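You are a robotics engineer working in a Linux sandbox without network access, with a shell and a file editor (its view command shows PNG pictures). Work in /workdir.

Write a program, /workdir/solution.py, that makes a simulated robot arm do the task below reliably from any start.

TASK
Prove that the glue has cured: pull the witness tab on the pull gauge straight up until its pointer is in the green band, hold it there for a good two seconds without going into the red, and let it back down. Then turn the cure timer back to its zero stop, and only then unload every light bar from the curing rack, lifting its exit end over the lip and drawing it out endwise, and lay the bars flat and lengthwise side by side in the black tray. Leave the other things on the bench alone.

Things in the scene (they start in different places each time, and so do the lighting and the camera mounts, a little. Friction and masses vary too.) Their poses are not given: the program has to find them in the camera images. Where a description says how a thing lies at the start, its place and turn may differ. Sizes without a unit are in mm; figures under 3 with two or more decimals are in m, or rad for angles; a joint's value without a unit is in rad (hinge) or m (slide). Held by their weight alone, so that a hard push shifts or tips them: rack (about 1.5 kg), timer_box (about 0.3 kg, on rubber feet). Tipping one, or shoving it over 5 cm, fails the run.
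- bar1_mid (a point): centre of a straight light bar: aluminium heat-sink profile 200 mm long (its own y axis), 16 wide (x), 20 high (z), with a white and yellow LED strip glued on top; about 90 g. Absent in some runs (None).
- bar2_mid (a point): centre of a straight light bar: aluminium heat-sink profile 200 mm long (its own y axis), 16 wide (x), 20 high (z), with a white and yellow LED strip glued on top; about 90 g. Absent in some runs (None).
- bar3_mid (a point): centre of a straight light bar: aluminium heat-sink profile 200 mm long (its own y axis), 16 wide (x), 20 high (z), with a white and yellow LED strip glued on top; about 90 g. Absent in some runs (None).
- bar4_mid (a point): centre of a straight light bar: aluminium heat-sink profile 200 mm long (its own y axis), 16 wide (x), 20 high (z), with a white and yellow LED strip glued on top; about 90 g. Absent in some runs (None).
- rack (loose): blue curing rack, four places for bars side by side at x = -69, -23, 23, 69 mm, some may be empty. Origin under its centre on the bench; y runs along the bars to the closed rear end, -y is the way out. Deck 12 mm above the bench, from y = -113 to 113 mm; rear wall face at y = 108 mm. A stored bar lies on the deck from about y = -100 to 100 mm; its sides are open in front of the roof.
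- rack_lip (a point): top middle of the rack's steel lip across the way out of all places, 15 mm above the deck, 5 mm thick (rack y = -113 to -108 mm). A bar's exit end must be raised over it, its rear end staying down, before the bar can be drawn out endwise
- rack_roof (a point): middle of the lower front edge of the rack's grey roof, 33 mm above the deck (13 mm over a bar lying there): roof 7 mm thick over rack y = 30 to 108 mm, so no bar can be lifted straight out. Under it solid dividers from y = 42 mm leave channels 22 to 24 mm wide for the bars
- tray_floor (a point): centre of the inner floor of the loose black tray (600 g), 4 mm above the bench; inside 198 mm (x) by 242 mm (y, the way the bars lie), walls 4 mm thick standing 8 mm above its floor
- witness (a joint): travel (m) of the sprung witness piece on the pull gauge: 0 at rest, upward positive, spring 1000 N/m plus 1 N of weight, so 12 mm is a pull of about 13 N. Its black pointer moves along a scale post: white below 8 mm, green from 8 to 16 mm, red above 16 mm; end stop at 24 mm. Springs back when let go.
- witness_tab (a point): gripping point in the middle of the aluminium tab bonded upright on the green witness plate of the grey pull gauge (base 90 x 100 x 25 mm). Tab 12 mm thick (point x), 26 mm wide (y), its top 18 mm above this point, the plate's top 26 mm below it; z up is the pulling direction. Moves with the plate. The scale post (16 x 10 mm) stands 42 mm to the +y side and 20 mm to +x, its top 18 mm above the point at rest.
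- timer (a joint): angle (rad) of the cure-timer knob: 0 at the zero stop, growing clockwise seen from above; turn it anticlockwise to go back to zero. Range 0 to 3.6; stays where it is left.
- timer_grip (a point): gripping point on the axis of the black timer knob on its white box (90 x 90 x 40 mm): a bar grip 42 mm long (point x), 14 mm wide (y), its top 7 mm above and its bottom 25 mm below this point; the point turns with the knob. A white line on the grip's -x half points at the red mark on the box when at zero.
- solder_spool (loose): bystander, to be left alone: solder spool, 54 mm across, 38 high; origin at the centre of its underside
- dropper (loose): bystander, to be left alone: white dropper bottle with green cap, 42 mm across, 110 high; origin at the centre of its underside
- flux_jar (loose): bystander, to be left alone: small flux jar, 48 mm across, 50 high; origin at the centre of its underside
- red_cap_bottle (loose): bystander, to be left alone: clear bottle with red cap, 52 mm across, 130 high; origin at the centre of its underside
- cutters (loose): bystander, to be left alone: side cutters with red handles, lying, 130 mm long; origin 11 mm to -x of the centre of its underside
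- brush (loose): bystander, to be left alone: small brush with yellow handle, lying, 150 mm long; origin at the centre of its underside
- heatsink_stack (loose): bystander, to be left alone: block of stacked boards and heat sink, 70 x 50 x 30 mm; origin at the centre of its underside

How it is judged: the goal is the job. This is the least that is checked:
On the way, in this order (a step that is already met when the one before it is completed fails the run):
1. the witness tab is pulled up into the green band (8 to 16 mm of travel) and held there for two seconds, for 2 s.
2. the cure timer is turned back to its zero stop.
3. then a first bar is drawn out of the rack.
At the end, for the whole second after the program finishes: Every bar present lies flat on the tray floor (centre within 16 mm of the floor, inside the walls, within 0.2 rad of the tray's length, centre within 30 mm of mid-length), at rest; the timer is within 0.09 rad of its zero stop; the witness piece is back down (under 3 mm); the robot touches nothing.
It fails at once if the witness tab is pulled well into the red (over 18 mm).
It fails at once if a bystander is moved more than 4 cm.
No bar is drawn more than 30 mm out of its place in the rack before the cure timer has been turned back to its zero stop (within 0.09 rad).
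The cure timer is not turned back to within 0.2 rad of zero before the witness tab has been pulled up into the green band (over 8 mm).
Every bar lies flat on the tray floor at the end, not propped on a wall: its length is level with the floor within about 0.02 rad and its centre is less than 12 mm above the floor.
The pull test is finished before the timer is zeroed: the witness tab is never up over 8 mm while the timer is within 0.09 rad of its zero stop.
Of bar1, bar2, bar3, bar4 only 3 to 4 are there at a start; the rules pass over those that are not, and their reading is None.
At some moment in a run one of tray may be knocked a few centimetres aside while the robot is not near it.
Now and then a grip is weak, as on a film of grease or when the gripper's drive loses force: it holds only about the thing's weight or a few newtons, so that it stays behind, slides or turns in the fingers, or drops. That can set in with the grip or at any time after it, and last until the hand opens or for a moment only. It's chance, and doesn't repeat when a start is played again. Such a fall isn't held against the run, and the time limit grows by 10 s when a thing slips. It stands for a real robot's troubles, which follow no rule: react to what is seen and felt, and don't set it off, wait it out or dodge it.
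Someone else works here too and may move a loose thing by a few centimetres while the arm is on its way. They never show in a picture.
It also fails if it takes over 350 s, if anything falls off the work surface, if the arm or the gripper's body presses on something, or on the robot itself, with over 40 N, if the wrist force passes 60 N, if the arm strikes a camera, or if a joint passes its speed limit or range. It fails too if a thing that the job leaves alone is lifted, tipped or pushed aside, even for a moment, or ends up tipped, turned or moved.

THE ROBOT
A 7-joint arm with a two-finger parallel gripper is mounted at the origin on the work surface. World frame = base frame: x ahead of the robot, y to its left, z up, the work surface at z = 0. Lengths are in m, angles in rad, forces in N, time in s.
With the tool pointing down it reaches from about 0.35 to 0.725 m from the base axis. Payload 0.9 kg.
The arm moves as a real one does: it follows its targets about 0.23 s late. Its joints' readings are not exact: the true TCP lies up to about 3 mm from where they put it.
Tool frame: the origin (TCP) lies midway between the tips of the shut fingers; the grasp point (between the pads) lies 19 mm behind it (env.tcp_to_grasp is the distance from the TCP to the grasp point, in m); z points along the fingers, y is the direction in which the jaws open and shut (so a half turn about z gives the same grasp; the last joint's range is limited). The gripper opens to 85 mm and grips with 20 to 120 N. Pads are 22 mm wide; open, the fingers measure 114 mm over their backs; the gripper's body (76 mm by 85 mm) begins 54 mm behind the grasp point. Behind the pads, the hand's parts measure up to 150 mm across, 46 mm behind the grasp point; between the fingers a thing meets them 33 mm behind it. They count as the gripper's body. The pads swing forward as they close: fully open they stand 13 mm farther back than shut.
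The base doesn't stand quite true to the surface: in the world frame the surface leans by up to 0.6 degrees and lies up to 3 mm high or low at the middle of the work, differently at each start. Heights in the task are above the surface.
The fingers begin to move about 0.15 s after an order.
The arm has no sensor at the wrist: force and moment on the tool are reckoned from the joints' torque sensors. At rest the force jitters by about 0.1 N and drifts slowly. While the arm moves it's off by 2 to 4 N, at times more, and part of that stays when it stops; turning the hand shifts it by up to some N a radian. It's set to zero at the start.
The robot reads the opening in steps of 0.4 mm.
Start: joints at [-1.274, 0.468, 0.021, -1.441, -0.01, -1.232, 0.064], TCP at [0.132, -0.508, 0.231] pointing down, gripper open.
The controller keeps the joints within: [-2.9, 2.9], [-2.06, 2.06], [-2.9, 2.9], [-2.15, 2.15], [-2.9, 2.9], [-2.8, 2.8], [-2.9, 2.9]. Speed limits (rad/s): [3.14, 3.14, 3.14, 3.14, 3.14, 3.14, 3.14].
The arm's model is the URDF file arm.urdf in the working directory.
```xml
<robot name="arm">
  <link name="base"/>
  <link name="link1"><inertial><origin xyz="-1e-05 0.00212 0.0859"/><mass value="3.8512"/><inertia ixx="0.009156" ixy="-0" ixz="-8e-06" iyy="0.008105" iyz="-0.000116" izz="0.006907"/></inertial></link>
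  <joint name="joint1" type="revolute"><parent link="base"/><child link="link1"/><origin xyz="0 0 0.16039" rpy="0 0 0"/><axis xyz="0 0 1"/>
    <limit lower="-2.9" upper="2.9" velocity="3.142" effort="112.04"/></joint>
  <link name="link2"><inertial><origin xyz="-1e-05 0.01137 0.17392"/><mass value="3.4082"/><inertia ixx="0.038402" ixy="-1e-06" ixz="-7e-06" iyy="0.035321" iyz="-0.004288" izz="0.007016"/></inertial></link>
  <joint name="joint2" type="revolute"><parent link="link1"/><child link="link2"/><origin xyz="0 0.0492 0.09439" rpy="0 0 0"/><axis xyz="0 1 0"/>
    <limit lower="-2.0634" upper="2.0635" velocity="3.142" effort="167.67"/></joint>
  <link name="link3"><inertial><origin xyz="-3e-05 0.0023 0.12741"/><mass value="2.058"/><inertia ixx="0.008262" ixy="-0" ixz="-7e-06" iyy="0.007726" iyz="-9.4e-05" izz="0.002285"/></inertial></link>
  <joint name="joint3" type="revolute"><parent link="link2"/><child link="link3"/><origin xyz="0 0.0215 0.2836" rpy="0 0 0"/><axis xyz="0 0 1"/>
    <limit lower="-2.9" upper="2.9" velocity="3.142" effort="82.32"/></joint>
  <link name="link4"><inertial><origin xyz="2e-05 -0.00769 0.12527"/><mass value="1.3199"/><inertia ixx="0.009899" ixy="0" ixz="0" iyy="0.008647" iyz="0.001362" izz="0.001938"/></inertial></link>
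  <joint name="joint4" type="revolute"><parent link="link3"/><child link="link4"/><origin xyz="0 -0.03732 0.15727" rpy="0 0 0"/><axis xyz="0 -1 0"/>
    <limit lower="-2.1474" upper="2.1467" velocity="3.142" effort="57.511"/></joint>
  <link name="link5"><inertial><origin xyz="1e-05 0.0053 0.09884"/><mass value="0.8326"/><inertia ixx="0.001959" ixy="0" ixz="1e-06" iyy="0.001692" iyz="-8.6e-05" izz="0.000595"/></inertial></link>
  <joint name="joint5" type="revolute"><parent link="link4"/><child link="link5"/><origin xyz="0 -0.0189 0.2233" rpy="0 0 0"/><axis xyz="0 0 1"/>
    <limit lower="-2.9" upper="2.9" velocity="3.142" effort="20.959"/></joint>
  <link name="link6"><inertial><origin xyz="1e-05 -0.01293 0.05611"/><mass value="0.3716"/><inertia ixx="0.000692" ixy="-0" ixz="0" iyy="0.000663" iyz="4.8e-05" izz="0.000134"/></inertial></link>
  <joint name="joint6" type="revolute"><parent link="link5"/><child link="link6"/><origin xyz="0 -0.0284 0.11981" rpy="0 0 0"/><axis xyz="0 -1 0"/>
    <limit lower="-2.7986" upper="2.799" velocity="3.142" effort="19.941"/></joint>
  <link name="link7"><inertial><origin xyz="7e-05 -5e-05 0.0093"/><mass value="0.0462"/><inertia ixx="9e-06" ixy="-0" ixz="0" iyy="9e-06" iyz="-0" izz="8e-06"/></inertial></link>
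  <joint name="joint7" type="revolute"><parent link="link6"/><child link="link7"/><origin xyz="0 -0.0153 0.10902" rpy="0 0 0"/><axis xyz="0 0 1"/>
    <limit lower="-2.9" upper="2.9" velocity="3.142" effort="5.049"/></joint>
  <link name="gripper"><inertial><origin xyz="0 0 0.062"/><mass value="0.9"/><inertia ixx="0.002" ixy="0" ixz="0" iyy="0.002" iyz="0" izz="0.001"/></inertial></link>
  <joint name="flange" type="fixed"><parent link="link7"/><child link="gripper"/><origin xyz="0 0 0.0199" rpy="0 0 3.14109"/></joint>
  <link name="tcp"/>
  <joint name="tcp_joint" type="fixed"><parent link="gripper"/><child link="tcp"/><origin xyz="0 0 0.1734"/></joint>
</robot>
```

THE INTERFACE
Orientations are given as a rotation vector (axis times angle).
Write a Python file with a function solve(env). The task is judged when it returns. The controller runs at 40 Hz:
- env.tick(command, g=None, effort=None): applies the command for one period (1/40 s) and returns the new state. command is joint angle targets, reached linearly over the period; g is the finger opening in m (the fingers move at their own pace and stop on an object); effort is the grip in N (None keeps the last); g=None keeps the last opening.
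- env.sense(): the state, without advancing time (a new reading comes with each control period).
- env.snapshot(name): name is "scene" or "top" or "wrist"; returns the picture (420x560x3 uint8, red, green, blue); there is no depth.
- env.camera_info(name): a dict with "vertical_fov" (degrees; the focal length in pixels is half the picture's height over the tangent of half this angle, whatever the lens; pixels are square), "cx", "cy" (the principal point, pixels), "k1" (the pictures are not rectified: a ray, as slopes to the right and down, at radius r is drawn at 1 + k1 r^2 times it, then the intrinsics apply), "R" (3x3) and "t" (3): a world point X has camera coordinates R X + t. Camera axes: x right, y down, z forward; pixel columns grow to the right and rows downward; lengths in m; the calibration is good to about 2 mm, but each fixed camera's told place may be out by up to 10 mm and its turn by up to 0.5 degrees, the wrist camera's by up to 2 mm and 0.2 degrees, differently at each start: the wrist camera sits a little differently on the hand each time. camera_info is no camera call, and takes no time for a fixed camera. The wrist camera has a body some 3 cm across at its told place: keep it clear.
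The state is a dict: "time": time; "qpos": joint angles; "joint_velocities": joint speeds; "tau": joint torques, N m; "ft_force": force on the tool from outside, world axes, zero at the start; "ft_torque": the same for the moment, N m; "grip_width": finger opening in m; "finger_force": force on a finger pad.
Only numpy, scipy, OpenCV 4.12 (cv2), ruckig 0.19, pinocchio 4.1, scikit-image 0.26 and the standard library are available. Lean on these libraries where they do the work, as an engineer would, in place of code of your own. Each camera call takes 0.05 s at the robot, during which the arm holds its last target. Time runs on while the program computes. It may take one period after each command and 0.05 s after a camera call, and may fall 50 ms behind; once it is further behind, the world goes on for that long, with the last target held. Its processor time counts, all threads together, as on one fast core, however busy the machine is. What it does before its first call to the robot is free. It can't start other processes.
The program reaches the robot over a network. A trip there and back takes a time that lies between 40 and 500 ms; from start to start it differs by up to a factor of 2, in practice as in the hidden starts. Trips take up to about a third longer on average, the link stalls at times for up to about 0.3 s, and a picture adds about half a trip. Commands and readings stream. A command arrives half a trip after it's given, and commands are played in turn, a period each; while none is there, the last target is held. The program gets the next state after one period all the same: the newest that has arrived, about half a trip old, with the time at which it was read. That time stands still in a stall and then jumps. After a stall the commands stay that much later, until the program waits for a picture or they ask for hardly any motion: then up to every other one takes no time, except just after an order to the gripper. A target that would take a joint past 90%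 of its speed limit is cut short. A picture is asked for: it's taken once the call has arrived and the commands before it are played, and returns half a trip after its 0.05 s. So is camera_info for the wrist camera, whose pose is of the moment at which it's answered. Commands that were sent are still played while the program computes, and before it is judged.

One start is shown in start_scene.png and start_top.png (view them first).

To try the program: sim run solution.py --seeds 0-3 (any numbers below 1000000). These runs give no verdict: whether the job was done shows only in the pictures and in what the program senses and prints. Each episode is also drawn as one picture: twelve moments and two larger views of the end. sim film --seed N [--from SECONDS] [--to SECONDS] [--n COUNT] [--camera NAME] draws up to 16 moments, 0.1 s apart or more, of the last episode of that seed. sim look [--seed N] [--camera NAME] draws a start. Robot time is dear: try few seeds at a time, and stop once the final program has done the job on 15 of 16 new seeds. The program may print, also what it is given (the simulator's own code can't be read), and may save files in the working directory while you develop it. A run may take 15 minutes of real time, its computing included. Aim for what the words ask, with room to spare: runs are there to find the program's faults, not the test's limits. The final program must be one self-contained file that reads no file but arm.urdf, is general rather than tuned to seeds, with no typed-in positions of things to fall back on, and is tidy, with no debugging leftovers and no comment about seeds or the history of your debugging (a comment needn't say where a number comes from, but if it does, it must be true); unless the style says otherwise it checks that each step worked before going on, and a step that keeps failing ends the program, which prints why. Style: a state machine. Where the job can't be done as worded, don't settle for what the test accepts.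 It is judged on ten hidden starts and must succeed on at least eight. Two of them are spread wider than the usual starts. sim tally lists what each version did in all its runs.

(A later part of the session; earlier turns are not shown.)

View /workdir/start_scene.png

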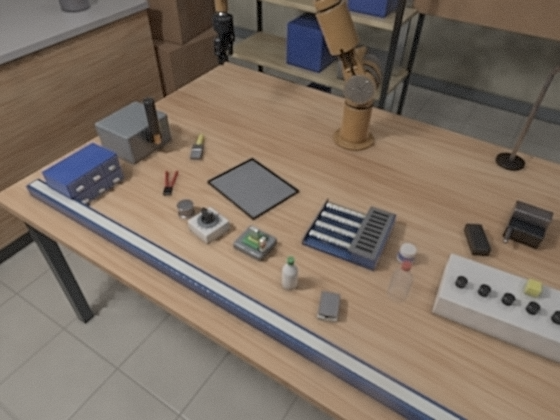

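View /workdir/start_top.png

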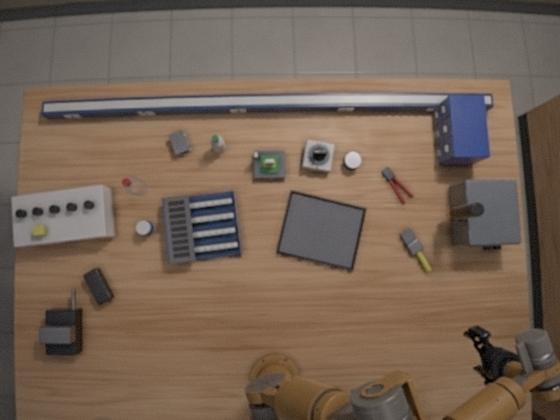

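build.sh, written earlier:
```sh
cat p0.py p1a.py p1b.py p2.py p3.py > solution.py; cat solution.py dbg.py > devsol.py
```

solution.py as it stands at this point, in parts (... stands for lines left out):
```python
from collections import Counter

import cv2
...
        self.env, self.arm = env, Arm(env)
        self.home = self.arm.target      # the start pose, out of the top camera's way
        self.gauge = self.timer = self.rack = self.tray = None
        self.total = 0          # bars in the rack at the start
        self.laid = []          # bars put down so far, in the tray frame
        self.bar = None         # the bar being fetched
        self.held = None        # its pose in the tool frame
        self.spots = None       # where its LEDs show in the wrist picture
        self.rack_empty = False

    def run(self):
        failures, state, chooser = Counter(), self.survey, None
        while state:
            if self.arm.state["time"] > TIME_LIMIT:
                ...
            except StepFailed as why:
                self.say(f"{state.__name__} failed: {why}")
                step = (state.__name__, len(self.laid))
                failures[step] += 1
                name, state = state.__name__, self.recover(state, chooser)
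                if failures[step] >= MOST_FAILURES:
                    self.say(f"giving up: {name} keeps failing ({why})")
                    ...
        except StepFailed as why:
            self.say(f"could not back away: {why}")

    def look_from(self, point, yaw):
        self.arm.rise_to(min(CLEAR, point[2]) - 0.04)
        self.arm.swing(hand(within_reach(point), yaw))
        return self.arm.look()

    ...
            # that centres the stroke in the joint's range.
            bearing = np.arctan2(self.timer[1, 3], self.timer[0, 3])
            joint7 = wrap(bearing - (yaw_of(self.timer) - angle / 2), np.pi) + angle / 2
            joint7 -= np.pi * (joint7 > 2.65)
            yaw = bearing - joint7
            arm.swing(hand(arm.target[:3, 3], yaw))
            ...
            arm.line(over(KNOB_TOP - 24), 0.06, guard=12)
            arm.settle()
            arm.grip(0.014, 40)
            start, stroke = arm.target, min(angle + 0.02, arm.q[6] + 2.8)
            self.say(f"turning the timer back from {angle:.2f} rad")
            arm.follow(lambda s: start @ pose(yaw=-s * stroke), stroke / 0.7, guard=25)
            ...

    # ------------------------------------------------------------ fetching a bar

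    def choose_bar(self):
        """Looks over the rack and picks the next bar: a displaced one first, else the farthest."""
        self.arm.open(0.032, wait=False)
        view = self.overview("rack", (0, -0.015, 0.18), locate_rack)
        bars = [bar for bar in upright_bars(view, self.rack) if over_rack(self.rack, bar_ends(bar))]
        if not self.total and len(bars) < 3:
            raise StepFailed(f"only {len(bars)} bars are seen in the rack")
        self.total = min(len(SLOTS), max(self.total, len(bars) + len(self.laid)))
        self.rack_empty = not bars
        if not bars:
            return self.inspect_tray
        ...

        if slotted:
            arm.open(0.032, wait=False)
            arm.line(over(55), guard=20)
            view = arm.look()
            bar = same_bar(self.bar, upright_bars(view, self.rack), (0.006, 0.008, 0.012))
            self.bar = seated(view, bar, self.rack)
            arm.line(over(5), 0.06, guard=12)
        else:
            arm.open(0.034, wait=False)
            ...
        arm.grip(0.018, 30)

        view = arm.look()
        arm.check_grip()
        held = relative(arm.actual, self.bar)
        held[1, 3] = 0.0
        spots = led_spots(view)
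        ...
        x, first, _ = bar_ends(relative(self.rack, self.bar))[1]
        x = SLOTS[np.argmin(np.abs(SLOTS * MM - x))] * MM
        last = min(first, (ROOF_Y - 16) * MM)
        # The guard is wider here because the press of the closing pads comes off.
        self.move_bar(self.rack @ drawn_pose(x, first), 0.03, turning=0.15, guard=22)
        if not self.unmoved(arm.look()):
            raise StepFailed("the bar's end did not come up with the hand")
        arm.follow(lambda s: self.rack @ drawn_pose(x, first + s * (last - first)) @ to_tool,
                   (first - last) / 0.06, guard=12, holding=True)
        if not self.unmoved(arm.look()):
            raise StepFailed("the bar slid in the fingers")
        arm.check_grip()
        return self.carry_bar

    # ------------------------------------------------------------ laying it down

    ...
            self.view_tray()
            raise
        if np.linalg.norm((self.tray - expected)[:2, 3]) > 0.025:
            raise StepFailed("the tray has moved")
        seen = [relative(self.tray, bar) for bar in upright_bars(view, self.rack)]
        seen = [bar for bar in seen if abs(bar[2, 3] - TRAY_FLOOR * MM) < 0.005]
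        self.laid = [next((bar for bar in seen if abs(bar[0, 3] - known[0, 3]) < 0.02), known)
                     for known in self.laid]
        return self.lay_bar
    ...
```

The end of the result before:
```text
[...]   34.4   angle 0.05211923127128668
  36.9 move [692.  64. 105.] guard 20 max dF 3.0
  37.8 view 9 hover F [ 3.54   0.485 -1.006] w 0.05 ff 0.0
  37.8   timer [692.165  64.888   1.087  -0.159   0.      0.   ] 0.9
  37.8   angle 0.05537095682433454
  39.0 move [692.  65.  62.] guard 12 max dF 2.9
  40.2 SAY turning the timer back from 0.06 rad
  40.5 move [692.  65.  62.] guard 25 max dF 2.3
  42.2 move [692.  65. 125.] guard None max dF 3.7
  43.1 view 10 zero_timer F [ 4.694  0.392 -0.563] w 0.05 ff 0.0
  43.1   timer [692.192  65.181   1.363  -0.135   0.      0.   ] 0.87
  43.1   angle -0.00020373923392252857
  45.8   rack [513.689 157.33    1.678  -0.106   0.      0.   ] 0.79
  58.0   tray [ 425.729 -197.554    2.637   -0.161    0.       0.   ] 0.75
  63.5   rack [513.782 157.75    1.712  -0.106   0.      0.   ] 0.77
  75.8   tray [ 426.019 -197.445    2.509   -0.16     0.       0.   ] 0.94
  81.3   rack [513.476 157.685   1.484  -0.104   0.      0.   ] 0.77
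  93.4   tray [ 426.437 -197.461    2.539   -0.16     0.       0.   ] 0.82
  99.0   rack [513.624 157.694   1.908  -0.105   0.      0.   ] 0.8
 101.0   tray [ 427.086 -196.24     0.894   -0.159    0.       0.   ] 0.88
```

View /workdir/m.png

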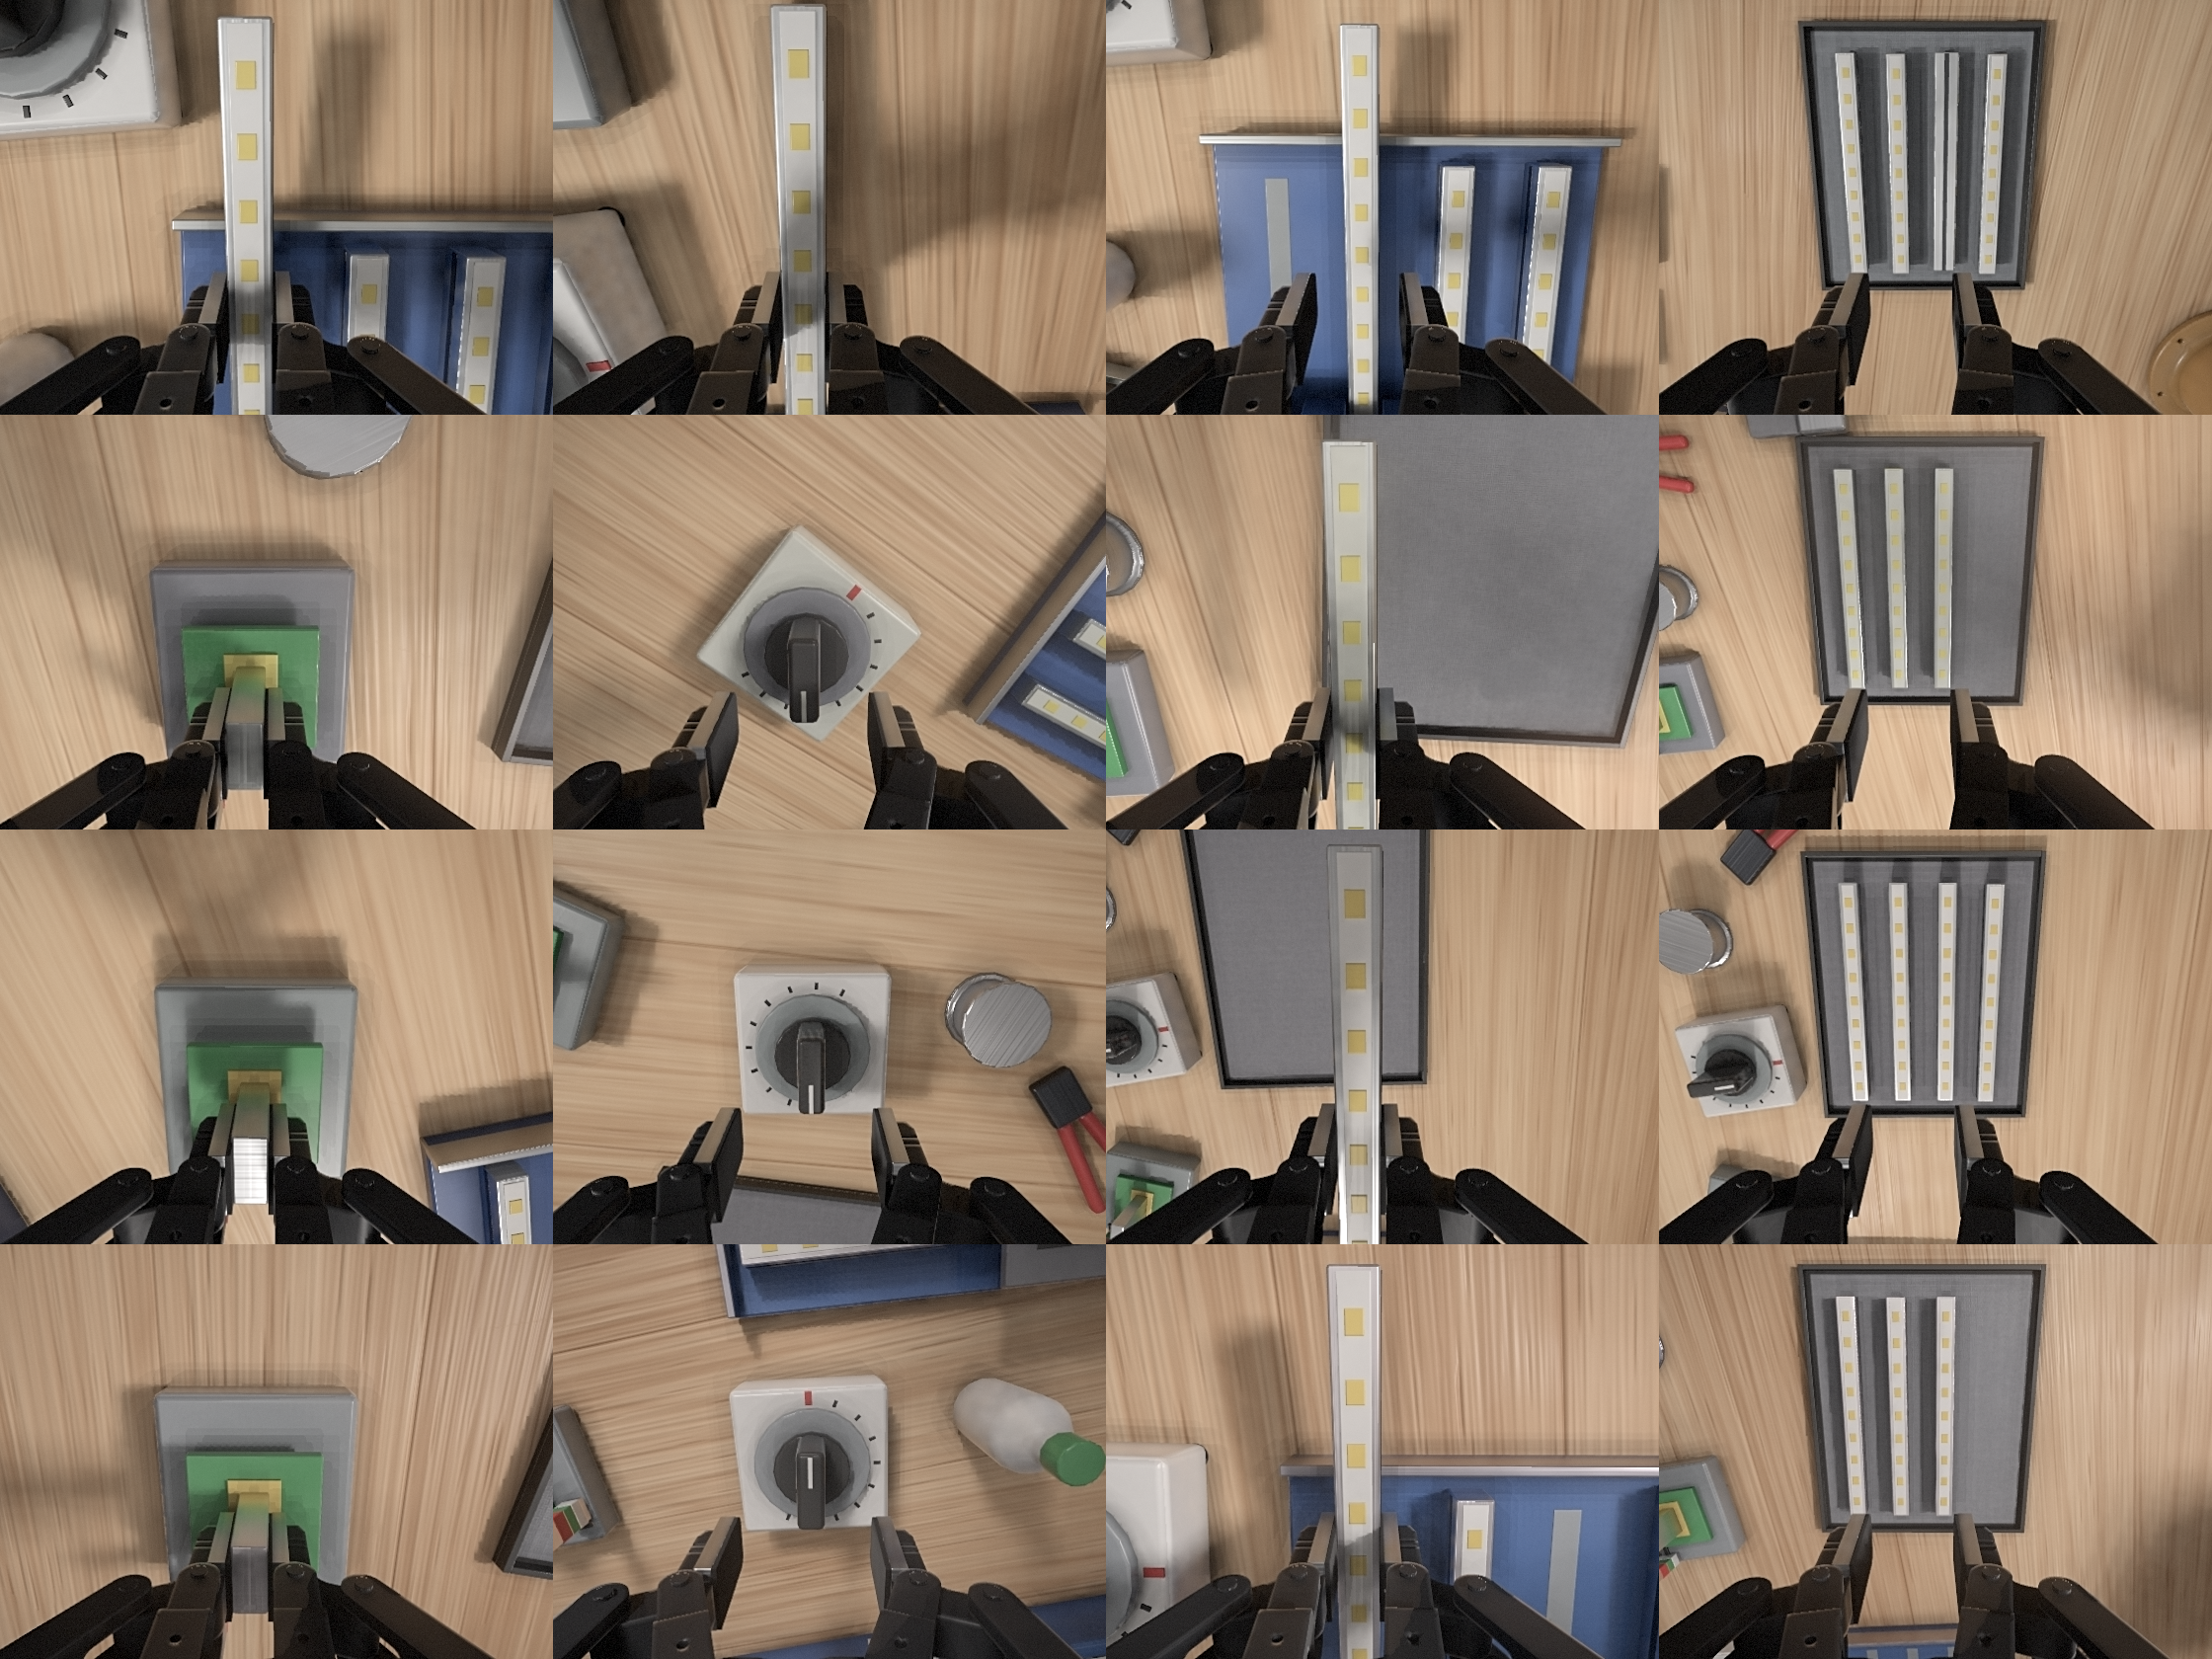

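```bash
cd /workdir; python - <<'E'
s=open('p3.py').read()
def rep(a,b):
    global s
    assert s.count(a)==1,(a,s.count(a)); s=s.replace(a,b)
rep("joint7 > 2.65","joint7 > 2.78"); rep("min(angle + 0.02, arm.q[6] + 2.8)","min(angle + 0.015, arm.q[6] + 2.83)")
a=s.index('        # The guard is wider here'); b=s.index('        arm.check_grip()\n        return self.carry_bar')
s=s[:a]+'''        # The guard is wider here because the press of the closing pads comes off.
        self.move_bar(self.rack @ drawn_pose(x, first), 0.03, turning=0.15, guard=22)
        if not self.unmoved(arm.look()):
            raise StepFailed("the bar's end did not come up with the hand")
        # A short first stroke, so that a bar caught on the lip cannot drag the rack far.
        for start, end in pairwise(sorted({first, max(first - 0.025, last), last}, reverse=True)):
            arm.follow(lambda s: self.rack @ drawn_pose(x, start + s * (end - start)) @ to_tool,
                       (start - end) / 0.06, guard=10, holding=True)
            if not self.unmoved(arm.look()):
                raise StepFailed("the bar slid in the fingers")
'''+s[b:]
rep('''        if not self.total and len(bars) < 3:
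            raise StepFailed(f"only {len(bars)} bars are seen in the rack")
        self.total = min(len(SLOTS), max(self.total, len(bars) + len(self.laid)))
''','''        self.count(bars)
''')
rep('''    def choose_bar(self):''','''    def count(self, bars):
        waiting = sum(in_slot(self.rack, bar) for bar in bars)
        self.total = min(len(SLOTS), max(self.total, waiting + len(self.laid)))

    def choose_bar(self):''')
rep("self.total = 0          # bars in the rack at the start","self.total = 3          # bars in the job, at least")
rep('''            arm.line(over(55), guard=20)
            view = arm.look()
            bar = same_bar(self.bar, upright_bars(view, self.rack), (0.006, 0.008, 0.012))
            self.bar = seated(view, bar, self.rack)
''','''            arm.line(shifted(over(55), self.nudge()), guard=20)
            view = arm.look()
            bars = upright_bars(view, self.rack)
            self.bar = seated(view, same_bar(self.bar, bars, (0.006, 0.008, 0.012)), self.rack)
            self.count(bars)
            if self.nudge().any():
                arm.line(over(55), guard=20)
''')
rep("self.arm.swing(hand(within_reach(point), yaw))","self.arm.swing(hand(within_reach(point + self.nudge()), yaw))")
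rep('''    def look_from(''','''    def nudge(self):
        """A shift of the viewpoint after repeated failures, in case glare was their cause."""
        most = max((count for (_, laid), count in self.failures.items() if laid == len(self.laid)), default=0)
        return np.array({2: (0.03, 0, 0.02), 3: (-0.03, 0, 0.02), 4: (0, -0.025, 0.03)}.get(most, (0, 0, 0)))

    def look_from(''')
rep("failures, state, chooser = Counter(), self.survey, None","state, chooser = self.survey, None")
s=s.replace(" failures[step]"," self.failures[step]")
rep("        self.rack_empty = False\n","        self.rack_empty = False\n        self.tray_heights = []  # close measurements of the bench under the tray\n        self.failures = Counter()\n")
rep('''            raise StepFailed("the tray has moved")
''','''            raise StepFailed("the tray has moved")
        self.tray_heights.append(self.tray[2, 3])
        self.tray[2, 3] = np.median(self.tray_heights)
''')
open('p3.py','w').write(s)
E
sed -i 's/^from collections import Counter/from collections import Counter\nfrom itertools import pairwise/' p0.py
cat - p0.py > x <<'E'
"""Pull test, timer reset and unloading of the curing rack, as a state machine (see Job).

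The top camera finds the things roughly; the wrist camera measures each of them just before it is
touched. Poses are 4x4 matrices in metres; the models of the things are written in millimetres.
"""
E
mv x p0.py; sh build.sh; cat solution.py
```

```text
"""Pull test, timer reset and unloading of the curing rack, as a state machine (see Job).

The top camera finds the things roughly; the wrist camera measures each of them just before it is
touched. Poses are 4x4 matrices in metres; the models of the things are written in millimetres.
"""
from collections import Counter
from itertools import pairwise

import cv2
import numpy as np
import pinocchio as pin
from ruckig import InputParameter, Ruckig, Trajectory
from scipy.interpolate import CubicSpline
from scipy.optimize import least_squares
from scipy.spatial.distance import cdist
from scipy.spatial.transform import Rotation

cv2.setNumThreads(1)

DT = 1 / 40
MM = 1e-3
UP = np.array([0.0, 0.0, 1.0])


class StepFailed(Exception):
    """A step did not have its effect; it may be tried again."""


# ---------------------------------------------------------------- geometry

def pose(x=0.0, y=0.0, z=0.0, yaw=0.0, roll=0.0, pitch=0.0):
    T = np.eye(4)
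    T[:3, :3] = Rotation.from_euler("ZXY", [yaw, roll, pitch]).as_matrix()
    T[:3, 3] = x, y, z
    return T


def apply(T, points):
    return np.asarray(points) @ T[:3, :3].T + T[:3, 3]


def shifted(T, offset):
    T = T.copy()
    T[:3, 3] += offset
    return T


def relative(A, B):
    """Pose B in the frame A."""
    return np.linalg.solve(A, B)


def tilt_of(T):
    """How far the y axis points upward."""
    return np.arcsin(T[2, 1])


def yaw_of(T):
    return np.arctan2(T[1, 0], T[0, 0])


def wrap(angle, period=2 * np.pi):
    return (angle + period / 2) % period - period / 2


def hand(point, yaw):
    """Tool pose pointing down, its x axis (the camera's side) at the given yaw."""
    return pose(*point, yaw=yaw, roll=np.pi)


def blend(A, B, s):
    turn = Rotation.from_matrix(A[:3, :3].T @ B[:3, :3]).as_rotvec()
    T = shifted(A, s * (B[:3, 3] - A[:3, 3]))
    T[:3, :3] = A[:3, :3] @ Rotation.from_rotvec(s * turn).as_matrix()
    return T


def profile(duration):
    """Jerk-limited progress from 0 to 1, one value per control period."""
    duration = max(duration, 0.2)
    ramp = min(0.35, duration / 2)
    goal, path = InputParameter(1), Trajectory(1)
    goal.target_position = [1.0]
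    goal.max_velocity = [1 / duration]
    goal.max_acceleration = [1.5 / duration / ramp]
    goal.max_jerk = [6 / duration / ramp ** 2]
    Ruckig(1).calculate(goal, path)
    count = int(np.ceil(path.duration / DT))
    return [path.at_time(path.duration * (i + 1) / count)[0][0] for i in range(count)]


# ---------------------------------------------------------------- pictures

def told_pose(info):
    T = np.eye(4)
    T[:3, :3], T[:3, 3] = info["R"], info["t"]
    return np.linalg.inv(T)


class View:
    """One picture with its calibration; frame is the camera's pose, if not the told one."""

    def __init__(self, image, info, frame=None):
        self.image = np.asarray(image, np.float32)
        self.frame = told_pose(info) if frame is None else frame
        self.R, self.eye = self.frame[:3, :3], self.frame[:3, 3]
        self.f = self.image.shape[0] / 2 / np.tan(np.radians(info["vertical_fov"]) / 2)
        self.c, self.k1 = np.array([info["cx"], info["cy"]]), info["k1"]

    def project(self, points):
        cam = (points - self.eye) @ self.R
        slope = cam[..., :2] / np.maximum(cam[..., 2:], 1e-3)
        r2 = np.minimum((slope ** 2).sum(-1, keepdims=True), 2.0)
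        return self.c + self.f * slope * (1 + self.k1 * r2)

    def on_plane(self, pixels, z):
        """Where the rays through some pixels meet the level plane at height z."""
        slope = (pixels - self.c) / self.f
        slope /= 1 + self.k1 * (slope ** 2).sum(1, keepdims=True)
        rays = np.c_[slope, np.ones(len(slope))] @ self.R.T
        return self.eye + rays * (z - self.eye[2]) / rays[:, 2:]

    def sample(self, pixels):
        """Colours at a 2D array of pixel positions; NaN outside the picture."""
        return cv2.remap(self.image, pixels.astype(np.float32), None,
                         cv2.INTER_LINEAR, borderValue=(np.nan,) * 3)

    def plan(self, frame, xs, ys):
        """The picture rectified onto the xy plane of a frame: rows ys, columns xs."""
        x, y = np.meshgrid(xs, ys)
        return self.sample(self.project(apply(frame, np.dstack([x, y, 0 * x]))))


def features(rgb):
    """Brightness, warmth and greenness: fairly steady under changes of lighting."""
    r, g, b = np.moveaxis(np.log(np.asarray(rgb, np.float32) + 12), -1, 0)
    return np.stack([0.5 * (r + g + b) / 3, r - b, 1.5 * (g - (r + b) / 2)], -1)


WOOD, GREY, BLACK, WHITE = (160, 122, 88), (95, 95, 97), (30, 30, 30), (175, 172, 165)
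BLUE, GREEN = (35, 60, 110), (50, 110, 50)

# Rough looks from above: height, symmetry angle, coloured rectangles (x0, x1, y0, y1) in mm.
LOOKS = {
    "rack": (30, 2 * np.pi, [(BLUE, -100, 100, -113, 116), (GREY, -100, 100, 30, 112),
                             ((65, 65, 65), -88, 88, 48, 95)]
             + [((125, 135, 145), x - 8, x + 8, -100, 30) for x in (-69, -23, 23, 69)]),
    "tray": (8, np.pi, [(BLACK, -103, 103, -125, 125), (GREY, -97, 97, -119, 119)]),
    "gauge": (30, np.pi, [(GREY, -45, 45, -50, 50), (GREEN, -28, 28, -28, 28),
                          ((130, 140, 90), -8, 8, -14, 14)]),
    "timer": (40, np.pi / 2, [(WHITE, -45, 45, -45, 45), (GREY, -29, 29, -29, 29),
                              (BLACK, -18, 18, -18, 18)]),
}


def search(view, name, centre, reach, res=4 * MM, heading=0.0, turn=np.pi):
    """Best match of a thing's rough looks around a place: (pose on the bench, score)."""
    height, period, patches = LOOKS[name]
    half = int(np.ceil((max(np.hypot(p[2], p[4]) for p in patches) + 10) * MM / res))
    xs, ys = (c + res * np.arange(-int(r / res) - half, int(r / res) + half + 1)
              for c, r in zip(centre, reach))
    plan = features(view.plan(pose(z=height * MM), xs, ys))
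    plan = np.where(np.isnan(plan), np.nanmean(plan, (0, 1)), plan)
    drawing = np.full((4 * half + 1, 4 * half + 1, 3), WOOD, np.float32)
    for colour, *box in patches:
        x0, x1, y0, y1 = (int(round(2 * (v * MM / res + half))) for v in box)
        drawing[y0:y1 + 1, x0:x1 + 1] = colour
    drawing = features(cv2.GaussianBlur(drawing, (0, 0), 1.5))
    best = (None, -1.0)
    turn = min(turn, period / 2)
    for yaw in heading + np.arange(-turn, turn, np.radians(5)):
        M = cv2.getRotationMatrix2D((2 * half, 2 * half), -np.degrees(yaw), 0.5)
        M[:, 2] -= half
        template = cv2.warpAffine(drawing, M, (2 * half + 1,) * 2, borderMode=cv2.BORDER_REPLICATE)
        _, score, _, (col, row) = cv2.minMaxLoc(cv2.matchTemplate(plan, template, cv2.TM_CCOEFF_NORMED))
        if score > best[1]:
            best = pose(xs[col + half], ys[row + half], 0, yaw), score
    return best


# Weights on (brightness, warmth, greenness) by which an outline's inside exceeds its outside.
DARK, BRIGHT, COOL, WARM, GREENER = np.array([[-2, 0, 0], [2, 0, 0], [0, -1, 0], [0, 1, 0], [0, 0, 1.0]])


def edge(a, b, contrast, step=3.0):
    """Probes along a straight edge (mm) whose inside is to the left, seen from above."""
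    a, b = np.array(a, float), np.array(b, float)
    length = np.linalg.norm(b - a)
    count = max(2, int(length / step))
    along = (np.arange(count)[:, None] + 1) / (count + 1)
    return np.hstack([(a + along * (b - a)) * MM, np.tile(np.r_[(b - a) / length, contrast], (count, 1))])


def outline(x0, x1, y0, y1, z, contrast, step=3.0):
    corners = [(x0, y0, z), (x1, y0, z), (x1, y1, z), (x0, y1, z)]
    return np.vstack([edge(corners[i - 1], corners[i], contrast, step) for i in range(4)])


def placed(T, probes):
    return np.hstack([apply(T, probes[:, :3]), probes[:, 3:6] @ T[:3, :3].T, probes[:, 6:]])


def skyline(view, T, probes):
    """The probes on a box's top edges whose side faces the camera cannot see."""
    towards = apply(np.linalg.inv(T), view.eye) - probes[:, :3]
    return probes[np.cross(probes[:, 3:6], towards)[:, 2] > 0]


def find_edges(view, probes, reach):
    """For each probe: the strongest fitting edge within reach pixels, its normal and strength."""
    pixels = view.project(probes[:, :3])
    tangent = view.project(probes[:, :3] + MM * probes[:, 3:6]) - pixels
    tangent /= np.linalg.norm(tangent, axis=1, keepdims=True)
    inward = np.c_[tangent[:, 1], -tangent[:, 0]]
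    steps = np.arange(-reach - 1.5, reach + 1.6, 0.5)
    lines = pixels[:, None] + steps[None, :, None] * inward[:, None]
    colours = sum(view.sample(lines + k * tangent[:, None]) for k in (-1, 0, 1)) / 3
    level = (features(colours) * probes[:, None, 6:]).sum(-1)
    rise = np.nan_to_num(level[:, 4:] - level[:, :-4])
    steps = steps[2:-2]
    index = 1 + np.argmax((rise * (1 - 0.4 * (steps / reach) ** 2))[:, 1:-1], axis=1)
    before, peak, after = (rise[np.arange(len(rise)), index + k] for k in (-1, 0, 1))
    offset = np.clip(0.5 * (before - after) / np.minimum(before - 2 * peak + after, -1e-6), -1, 1)
    return pixels + (steps[index] + 0.5 * offset)[:, None] * inward, inward, peak


def fit_edges(view, probes, T, spread, reaches=(10, 6, 3, 2)):
    """Moves a model onto the picture's edges. spread: how far x, y, z, yaw, roll and pitch
    may be off (0: fixed). Returns the pose and the share of probes that lie on an edge."""
    spread = np.array(spread, float)
    free = spread > 0

    def moved(x):
        change = np.zeros(6)
        change[free] = x * spread[free]
        return T @ pose(*change)

    def misses(x, points, found, normals):
        return ((view.project(apply(moved(x), points)) - found) * normals).sum(1)

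    x = np.zeros(free.sum())
    for reach in reaches:
        found, normals, strength = find_edges(view, placed(moved(x), probes), reach)
        seen = strength > 0.07
        if seen.sum() < 6:
            return T, 0.0
        data = probes[seen, :3], found[seen], normals[seen]
        x = least_squares(lambda x: np.r_[misses(x, *data), 0.5 * x], x,
                          loss="cauchy", f_scale=0.25 * reach, max_nfev=15).x
    return moved(x), (np.abs(misses(x, *data)) < 1.0).sum() / len(probes)


# Edge models in mm. Things have their origin on the bench; the open pads are in the tool frame.
PADS = np.vstack([edge(a, b, DARK, step) for a, b, step in (
    ((10, 42.6, -14.6), (-8, 42.6, -14.6), 2), ((-8, -42.6, -14.6), (10, -42.6, -14.6), 2),
    ((-9.9, 42.6, -17), (-9.9, 42.6, -42), 2), ((-9.9, -42.6, -42), (-9.9, -42.6, -17), 2),
    ((12.1, 49, -18.1), (12.1, 43, -18.1), 0.7), ((12.1, -43, -18.1), (12.1, -49, -18.1), 0.7))])

PLATE_TOP, TAB_TOP = 32, 76
PLATE = np.vstack([edge((28.2, -28.2, PLATE_TOP), (28.2, 28.2, PLATE_TOP), GREENER, 2),
                   edge((28.2, 28.2, PLATE_TOP), (-28.2, 28.2, PLATE_TOP), GREENER, 2),
                   edge((-28.2, 28.2, PLATE_TOP), (-28.2, -28.2, PLATE_TOP), GREENER, 2),
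                   edge((-28.2, -28.2, PLATE_TOP), (28.2, -28.2, PLATE_TOP), BRIGHT, 2)])
WITNESS = np.vstack([PLATE, outline(-5.6, 5.6, -12.8, 12.8, TAB_TOP, BRIGHT, 2)])

KNOB_TOP = 84.5
BOX = outline(-45, 45, -45, 45, 39, COOL)
DIAL = np.vstack([outline(-43.3, -35.5, -2, 2, 40.5, DARK, 1.5)] + [
    placed(pose(yaw=-0.4 * k), outline(-40.3, -36.4, -1, 1, 40.5, DARK)) for k in range(1, 10)])
KNOB_LINE = outline(-19, -3, -1.25, 1.25, KNOB_TOP, BRIGHT, 1)

DECK, LIP_TOP, LIP_Y, ROOF_Y, ROOF_TOP = 12, 27, -108, 30, 52
SLOTS = np.array([-69, -23, 23, 69])
RACK = np.vstack(
    [edge((102.5, ROOF_Y, ROOF_TOP), (102.5, 113, ROOF_TOP), COOL),
     edge((102.5, 113, ROOF_TOP), (-102.5, 113, ROOF_TOP), COOL, 6),
     edge((-102.5, 113, ROOF_TOP), (-102.5, ROOF_Y, ROOF_TOP), COOL),
     edge((102.2, LIP_Y, DECK), (102.2, ROOF_Y, DECK), COOL, 5),
     edge((-102.2, ROOF_Y, DECK), (-102.2, LIP_Y, DECK), COOL, 5),
     edge((102, LIP_Y - 0.6, LIP_TOP), (-102, LIP_Y - 0.6, LIP_TOP), BRIGHT, 6)]
    + [edge((x - 14, ROOF_Y, 45), (x + 14, ROOF_Y, 45), WARM, 2) for x in (-46, 0, 46)])

TRAY_FLOOR = 4
TRAY = np.vstack([outline(-103, 103, -125, 125, 12, COOL, 6), outline(-96, 96, -118, 118, 4.5, BRIGHT, 6)])

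# A bar has its origin in the middle of its underside.
BAR_TOP, LED_PITCH = 20, 21.1
LEDS = np.array([(0, LED_PITCH * k, BAR_TOP + 1.8) for k in range(-4, 5)]) * MM

SIDE_TOP = 16
SIDE = np.vstack([outline(-10, 10, -100, 100, SIDE_TOP, BRIGHT + COOL, 4),
                  edge((2.2, -96, SIDE_TOP), (2.2, 96, SIDE_TOP), DARK, 4),
                  edge((-2.2, 96, SIDE_TOP), (-2.2, -96, SIDE_TOP), DARK, 4)])

ON_BENCH = (0.01, 0.01, 0.004, 0.1, 0, 0)


def locate_roughly(view, name):
    """A thing's rough pose anywhere in the arm's working area."""
    T, score = search(view, name, (0.52, 0.0), (0.28, 0.48))
    if score < 0.55:
        raise StepFailed(f"the {name} is not in the top picture")
    return T


def near(view, name, guess, res):
    """A thing's rough pose in a wrist picture, allowing for it having been moved."""
    T, _ = search(view, name, guess[:2, 3], (0.08, 0.08), res, yaw_of(guess), 0.7)
    return shifted(T, guess[2, 3] * UP)


def confirmed(name, fit, least):
    T, share = fit
    if share < least or abs(T[2, 3]) > 0.015:
        raise StepFailed(f"the {name} is not recognised ({share:.0%} of its edges seen)")
    return T


def locate_gauge(view, guess):
    T, _ = fit_edges(view, PLATE, near(view, "gauge", guess, 2 * MM), ON_BENCH, (16, 8, 4))
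    # The plate is square; the long side of the yellow glue patch tells how the tab stands.
    patch = np.array([[(x, y, PLATE_TOP + 2) for x in (-9, 9) for y in (-15.5, 15.5)]]) * MM
    turned = T @ pose(yaw=-np.copysign(np.pi / 2, yaw_of(T)))
    T = max((T, turned), key=lambda T: features(view.sample(view.project(apply(T, patch))))[..., 1].mean())
    return confirmed("gauge", fit_edges(view, WITNESS, T, ON_BENCH, (5, 3, 2)), 0.45)


def locate_timer(view, guess):
    """The timer box, the red mark on its -x side, and the knob's angle."""
    box = near(view, "timer", guess, 2 * MM)
    box, _ = fit_edges(view, skyline(view, box, BOX), box, ON_BENCH, (20, 8, 4))
    fits = [fit_edges(view, DIAL, box @ pose(yaw=k * np.pi / 2), (0.002, 0.002, 0.003, 0.02, 0, 0), (4, 3, 2))
            for k in range(4)]
    box = confirmed("timer", max(fits, key=lambda fit: fit[1]), 0.55)
    angles = np.arange(-0.2, 3.8, 0.02)
    stripe = np.array([[(-r, y, KNOB_TOP) for r in range(5, 18)] for y in (-3.5, 0, 3.5)]) * MM
    contrast = []
    for angle in angles:
        left, middle, right = view.sample(view.project(apply(box @ pose(yaw=-angle), stripe))).mean(-1)
        contrast.append(np.nan_to_num(middle - np.maximum(left, right)).mean())
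    angle = angles[np.argmax(contrast)]
    knob = box @ pose(yaw=-angle)
    line, share = fit_edges(view, KNOB_LINE, knob, (0.0003, 0.0003, 0.0003, 0.1, 0, 0), (4, 2, 2))
    if share < 0.5:
        raise StepFailed("the white line on the timer knob is not recognised")
    return box, angle - yaw_of(relative(knob, line))


def locate_rack(view, guess):
    T, _ = fit_edges(view, RACK, near(view, "rack", guess, 4 * MM), ON_BENCH, (18, 10, 6))
< truncated lines 351-851 >
...roughly(view, name) for name in ("gauge", "timer", "rack", "tray"))
        return self.pull_test

    def overview(self, name, offset, locate):
        """Measures the named thing from the given place over it; returns the picture.
        Follows it if it has moved, and asks the top camera if it is not there."""
        for _ in range(4):
            known = getattr(self, name)
            view = self.look_from(apply(known, offset), np.clip(yaw_of(known), -0.7, 0.7) - np.pi / 2)
            try:
                setattr(self, name, locate(view, known))
            except StepFailed as why:
                self.say(f"{why}; asking the top camera")
                self.arm.swing(self.home)
                self.arm.settle()
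                setattr(self, name, locate_roughly(self.top_view(), name))
                continue
            if np.linalg.norm((getattr(self, name) - known)[:2, 3]) < 0.02:
                return view
        raise StepFailed(f"the {name} cannot be pinned down")

    def view_tray(self):
        return self.overview("tray", (0, 0, 0.24),
                             lambda view, known: locate_tray(view, known, self.arm.actual[:3, 3]))

    def top_view(self):
        return View(self.env.snapshot("top"), self.env.camera_info("top"))

    def hover(self, place, measure, tolerance=0.004):
        """Goes to place() and measures again from there, until the two agree."""
        for _ in range(4):
            aim = place()
            self.arm.line(aim, guard=20)
            measure(self.arm.look())
            if np.linalg.norm(place()[:3, 3] - aim[:3, 3]) < tolerance:
                return
        raise StepFailed("the measurements do not agree")

    # ------------------------------------------------------------ pull test

    def pull_test(self):
        arm = self.arm

        def measure(view):
            self.gauge = locate_gauge(view, self.gauge)

        def over(height):
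            return hand(apply(self.gauge, (0, 0, height * MM)), yaw_of(self.gauge) - np.pi / 2)

        def travel():
            view = arm.look()
            guess = shifted(self.gauge, (arm.actual[2, 3] - rest_height) * UP)
            plate, share = fit_edges(view, PLATE, guess, (0.0005, 0.0005, 0.01, 0, 0, 0), (20, 10, 4, 2))
            if share < 0.3:
                raise StepFailed("the witness plate is not recognised")
            return plate[2, 3] - self.gauge[2, 3]

        arm.open(0.045, wait=False)
        self.overview("gauge", (0, 0, CLEAR), locate_gauge)
        self.hover(lambda: over(TAB_TOP + 20), measure)
        arm.line(over(TAB_TOP - 30), 0.06, guard=12)
        arm.settle()
        arm.grip(0.012, 40)
        rest, rest_height = arm.target, arm.actual[2, 3]
        zero, unloaded = travel(), arm.force()

        # The arm yields to the spring, so the pull is topped up to the travel that is seen.
        seen = 0.0
        for _ in range(4):
            arm.line(shifted(arm.target, 1.4 * (PULL - seen) * UP), 0.015)
            seen = travel() - zero
            if arm.actual[2, 3] - rest_height - seen > 0.003:
                raise StepFailed("the tab slid in the fingers")
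            if seen > PULL - 0.0015:
                break
        arm.wait(2.2)
        kept, pull = travel() - zero, (unloaded - arm.force())[2]
        if not (0.0095 < min(seen, kept) and max(seen, kept) < 0.015 and pull > 7):
            raise StepFailed(f"the tab is at {kept / MM:.1f} mm and pulls with {pull:.1f} N")
        self.say(f"witness held at {kept / MM:.1f} mm, {pull:.1f} N")

        arm.line(shifted(rest, (0.001 + arm.actual[2, 3] - rest_height - kept) * UP), 0.015, guard=30)
        arm.settle()
        arm.open(0.045)
        if travel() - zero > 0.002:
            raise StepFailed("the witness has not gone back down")
        arm.rise_to(0.12)
        return self.zero_timer

    # ------------------------------------------------------------ timer

    def zero_timer(self):
        arm, angle = self.arm, None

        def measure(view):
            nonlocal angle
            self.timer, angle = locate_timer(view, self.timer)

        def over(height):
            return hand(apply(self.timer, (0, 0, height * MM)), yaw + wrap(yaw_of(self.timer) - angle - yaw, np.pi))

        arm.open(0.05, wait=False)
        measure(self.overview("timer", (0, 0, CLEAR), lambda view, known: locate_timer(view, known)[0]))
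        for _ in range(4):
            if angle < 0.04:
                self.say(f"timer at {angle:.3f} rad")
                arm.rise_to(CLEAR)
                return self.choose_bar
            # Turning anticlockwise lowers joint 7: of the grips half a turn apart, take the one
            # that centres the stroke in the joint's range.
            bearing = np.arctan2(self.timer[1, 3], self.timer[0, 3])
            joint7 = wrap(bearing - (yaw_of(self.timer) - angle / 2), np.pi) + angle / 2
            joint7 -= np.pi * (joint7 > 2.78)
            yaw = bearing - joint7
            arm.swing(hand(arm.target[:3, 3], yaw))
            self.hover(lambda: over(KNOB_TOP + 20), measure)
            arm.line(over(KNOB_TOP - 24), 0.06, guard=12)
            arm.settle()
            arm.grip(0.014, 40)
            start, stroke = arm.target, min(angle + 0.015, arm.q[6] + 2.83)
            self.say(f"turning the timer back from {angle:.2f} rad")
            arm.follow(lambda s: start @ pose(yaw=-s * stroke), stroke / 0.7, guard=25)
            arm.settle()
            arm.open(0.05)
            arm.rise_to(0.125)
            measure(arm.look())
        raise StepFailed(f"the timer still stands at {angle:.2f} rad")

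    # ------------------------------------------------------------ fetching a bar

    def count(self, bars):
        waiting = sum(in_slot(self.rack, bar) for bar in bars)
        self.total = min(len(SLOTS), max(self.total, waiting + len(self.laid)))

    def choose_bar(self):
        """Looks over the rack and picks the next bar: a displaced one first, else the farthest."""
        self.arm.open(0.032, wait=False)
        view = self.overview("rack", (0, -0.015, 0.18), locate_rack)
        bars = [bar for bar in upright_bars(view, self.rack) if over_rack(self.rack, bar_ends(bar))]
        self.count(bars)
        self.rack_empty = not bars
        if not bars:
            return self.inspect_tray
        self.bar = max(bars, key=lambda bar: (not stored(self.rack, bar), np.hypot(*bar[:2, 3])))
        return self.grasp_bar

    def grasp_bar(self):
        arm, slotted = self.arm, in_slot(self.rack, self.bar)

        def facing(bar):
            """The same bar, end for end if joint 7 could not reach it otherwise."""
            least = np.arctan2(bar[1, 3], bar[0, 3]) - 1.2
            return bar if (yaw_of(bar) - least) % (2 * np.pi) < np.pi else bar @ pose(yaw=np.pi)

        def over(height):
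            """In the middle, for balance, but never close to the roof."""
            along = min(0.0, -0.004 - relative(self.rack, self.bar)[1, 3]) if slotted else 0.0
            return self.bar @ hand((0, along, height * MM), -np.pi / 2)

        def measure(view):
            self.bar = facing(same_bar(self.bar, all_bars(view, self.rack, self.bar[2, 3]), (0.018, 0.07, 0.03)))

        if slotted:
            arm.open(0.032, wait=False)
            arm.line(shifted(over(55), self.nudge()), guard=20)
            view = arm.look()
            bars = upright_bars(view, self.rack)
            self.bar = seated(view, same_bar(self.bar, bars, (0.006, 0.008, 0.012)), self.rack)
            self.count(bars)
            if self.nudge().any():
                arm.line(over(55), guard=20)
            arm.line(over(5), 0.06, guard=12)
        else:
            arm.open(0.034, wait=False)
            self.bar = facing(self.bar)
            arm.swing(hand(np.r_[self.bar[:2, 3], CLEAR], yaw_of(self.bar) - np.pi / 2))
            self.hover(lambda: over(95), measure, 0.008)
            if in_slot(self.rack, self.bar):
                return self.choose_bar
            arm.line(over(45), 0.1, guard=12)
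            arm.line(over(7), 0.04, guard=12)
        arm.settle()
        arm.grip(0.018, 30)

        view = arm.look()
        arm.check_grip()
        held = relative(arm.actual, self.bar)
        held[1, 3] = 0.0
        spots = led_spots(view)
        self.spots = spots[cdist(spots, view.project(apply(arm.actual @ held, LEDS))).min(1) < 10]
        if slotted and len(self.spots) < 3:
            raise StepFailed("the bar is not in the fingers as planned")
        self.held = held
        return self.draw_bar if slotted else self.carry_bar

    def unmoved(self, view):
        """Whether the held bar's LEDs show where they did when it was gripped."""
        spots = led_spots(view)
        if not len(spots):
            return False
        shifts = cdist(self.spots, spots).min(1)
        return np.sum(shifts < 4) >= 3 and shifts[np.argmin(self.spots[:, 1])] < 4

    def move_bar(self, T, speed, **checks):
        self.arm.line(T @ np.linalg.inv(self.held), speed, holding=True, **checks)

    def draw_bar(self):
        """Raises the exit end over the lip and draws the bar out from under the roof."""
        arm, to_tool = self.arm, np.linalg.inv(self.held)
        x, first, _ = bar_ends(relative(self.rack, self.bar))[1]
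        x = SLOTS[np.argmin(np.abs(SLOTS * MM - x))] * MM
        last = min(first, (ROOF_Y - 16) * MM)
        # The guard is wider here because the press of the closing pads comes off.
        self.move_bar(self.rack @ drawn_pose(x, first), 0.03, turning=0.15, guard=22)
        if not self.unmoved(arm.look()):
            raise StepFailed("the bar's end did not come up with the hand")
        # A short first stroke, so that a bar caught on the lip cannot drag the rack far.
        for start, end in pairwise(sorted({first, max(first - 0.025, last), last}, reverse=True)):
            arm.follow(lambda s: self.rack @ drawn_pose(x, start + s * (end - start)) @ to_tool,
                       (start - end) / 0.06, guard=10, holding=True)
            if not self.unmoved(arm.look()):
                raise StepFailed("the bar slid in the fingers")
        arm.check_grip()
        return self.carry_bar

    # ------------------------------------------------------------ laying it down

    def free_lane(self):
        """The place across the tray for the next bar."""
        taken = [bar_ends(bar)[:, 0] for bar in self.laid]

        def room(x):
            return min((max(ends.min() - x, x - ends.max()) for ends in taken), default=1.0)

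        places = np.linspace(0.07, -0.07, 141)
        if np.hypot(*apply(self.tray, (LANES[-1], 0, 0))[:2]) > 0.34:      # else pack them away from the base
            places = np.r_[LANES, places]
        return next((x for x in places if room(x) >= LANE_ROOM), max(places, key=room))

    def carry_bar(self):
        bar = self.arm.target @ self.held
        over_lane = self.tray @ pose(self.free_lane(), -0.012)
        over_lane[2, 3] = height = self.timer[2, 3] + CARRY
        self.move_bar(pose(*bar[:2, 3], height, yaw_of(bar)), 0.12, guard=22)
        self.move_bar(over_lane, 0.25, guard=20)
        return self.check_lane

    def check_lane(self):
        """Looks at the bar in the hand and at the tray, which may have been knocked aside."""
        arm, expected = self.arm, self.tray
        view = arm.look()
        if not arm.holds():
            raise StepFailed("the fingers lost their hold")
        if len(self.spots) >= 3 and not self.unmoved(view):
            self.say("the bar has moved in the fingers")
            self.spots = self.spots[:0]
            bar = arm.actual @ self.held
            found = upright_bars(view, self.rack, bar[2, 3] + BAR_TOP * MM)
            self.held = relative(arm.actual, same_bar(bar, found, (0.006, 0.07, 0.03)))
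        try:
            self.tray = locate_tray(view, self.tray, arm.actual[:3, 3])
        except StepFailed:
            self.view_tray()
            raise
        if np.linalg.norm((self.tray - expected)[:2, 3]) > 0.025:
            raise StepFailed("the tray has moved")
        self.tray_heights.append(self.tray[2, 3])
        self.tray[2, 3] = np.median(self.tray_heights)
        seen = [relative(self.tray, bar) for bar in upright_bars(view, self.rack)]
        seen = [bar for bar in seen if abs(bar[2, 3] - TRAY_FLOOR * MM) < 0.005]
        self.laid = [next((bar for bar in seen if abs(bar[0, 3] - known[0, 3]) < 0.02), known)
                     for known in self.laid]
        return self.lay_bar

    def lay_bar(self):
        arm, lane = self.arm, self.free_lane()
        self.move_bar(self.tray @ pose(lane, 0, 0.045), 0.12, guard=15)
        self.move_bar(self.tray @ pose(lane, 0, (TRAY_FLOOR + 1) * MM), 0.05, guard=12)
        arm.settle()
        self.laid.append(relative(self.tray, arm.target @ self.held))
        self.held = None
        arm.open(max(0.026, arm.state["grip_width"] + 0.008))
        self.say(f"bar {len(self.laid)} of {self.total} is put down")
        arm.rise_to(0.12)
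        return self.choose_bar

    # ------------------------------------------------------------ checking and tidying up

    def strays(self, bars):
        """The bars that are neither in the tray as they should be nor still waiting on the rack."""
        return [bar for bar in bars if not well_laid(self.tray, bar)
                and (self.rack_empty or not over_rack(self.rack, bar[None, :3, 3]))]

    def inspect_tray(self):
        """Counts the bars that lie well, and goes after any that does not."""
        view = self.view_tray()
        bars = all_bars(view, self.rack, self.tray[2, 3] + TRAY_FLOOR * MM)
        self.laid = [relative(self.tray, bar) for bar in bars if well_laid(self.tray, bar)]
        self.say(f"{len(self.laid)} of {self.total} bars lie well in the tray")
        if len(self.laid) >= self.total:
            return None if self.rack_empty else self.choose_bar
        if strays := self.strays(bars):
            self.bar = max(strays, key=lambda bar: bar[2, 3])
            return self.grasp_bar
        return self.search_bench

    def search_bench(self):
        """Looks for a dropped bar along the way from the tray to the rack."""
        start, end = self.tray[:3, 3], apply(self.rack, (0, -0.1, 0))
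        places = [(start + end) / 2, end]
        if self.rack_empty:
            places += [place + (x, 0, 0) for x in (-0.14, 0.14) for place in (end, start)]
            places += [start + (0, -0.15, 0)]
        for place in places:
            view = self.look_from(np.r_[place[:2], 0.22], yaw_of(self.rack) - np.pi / 2)
            if strays := self.strays(all_bars(view, self.rack, (start[2] + end[2]) / 2)):
                self.bar = max(strays, key=lambda bar: bar[2, 3])
                return self.grasp_bar
        if self.rack_empty:
            raise StepFailed("a bar is missing")
        return self.choose_bar


def solve(env):
    Job(env).run()
```

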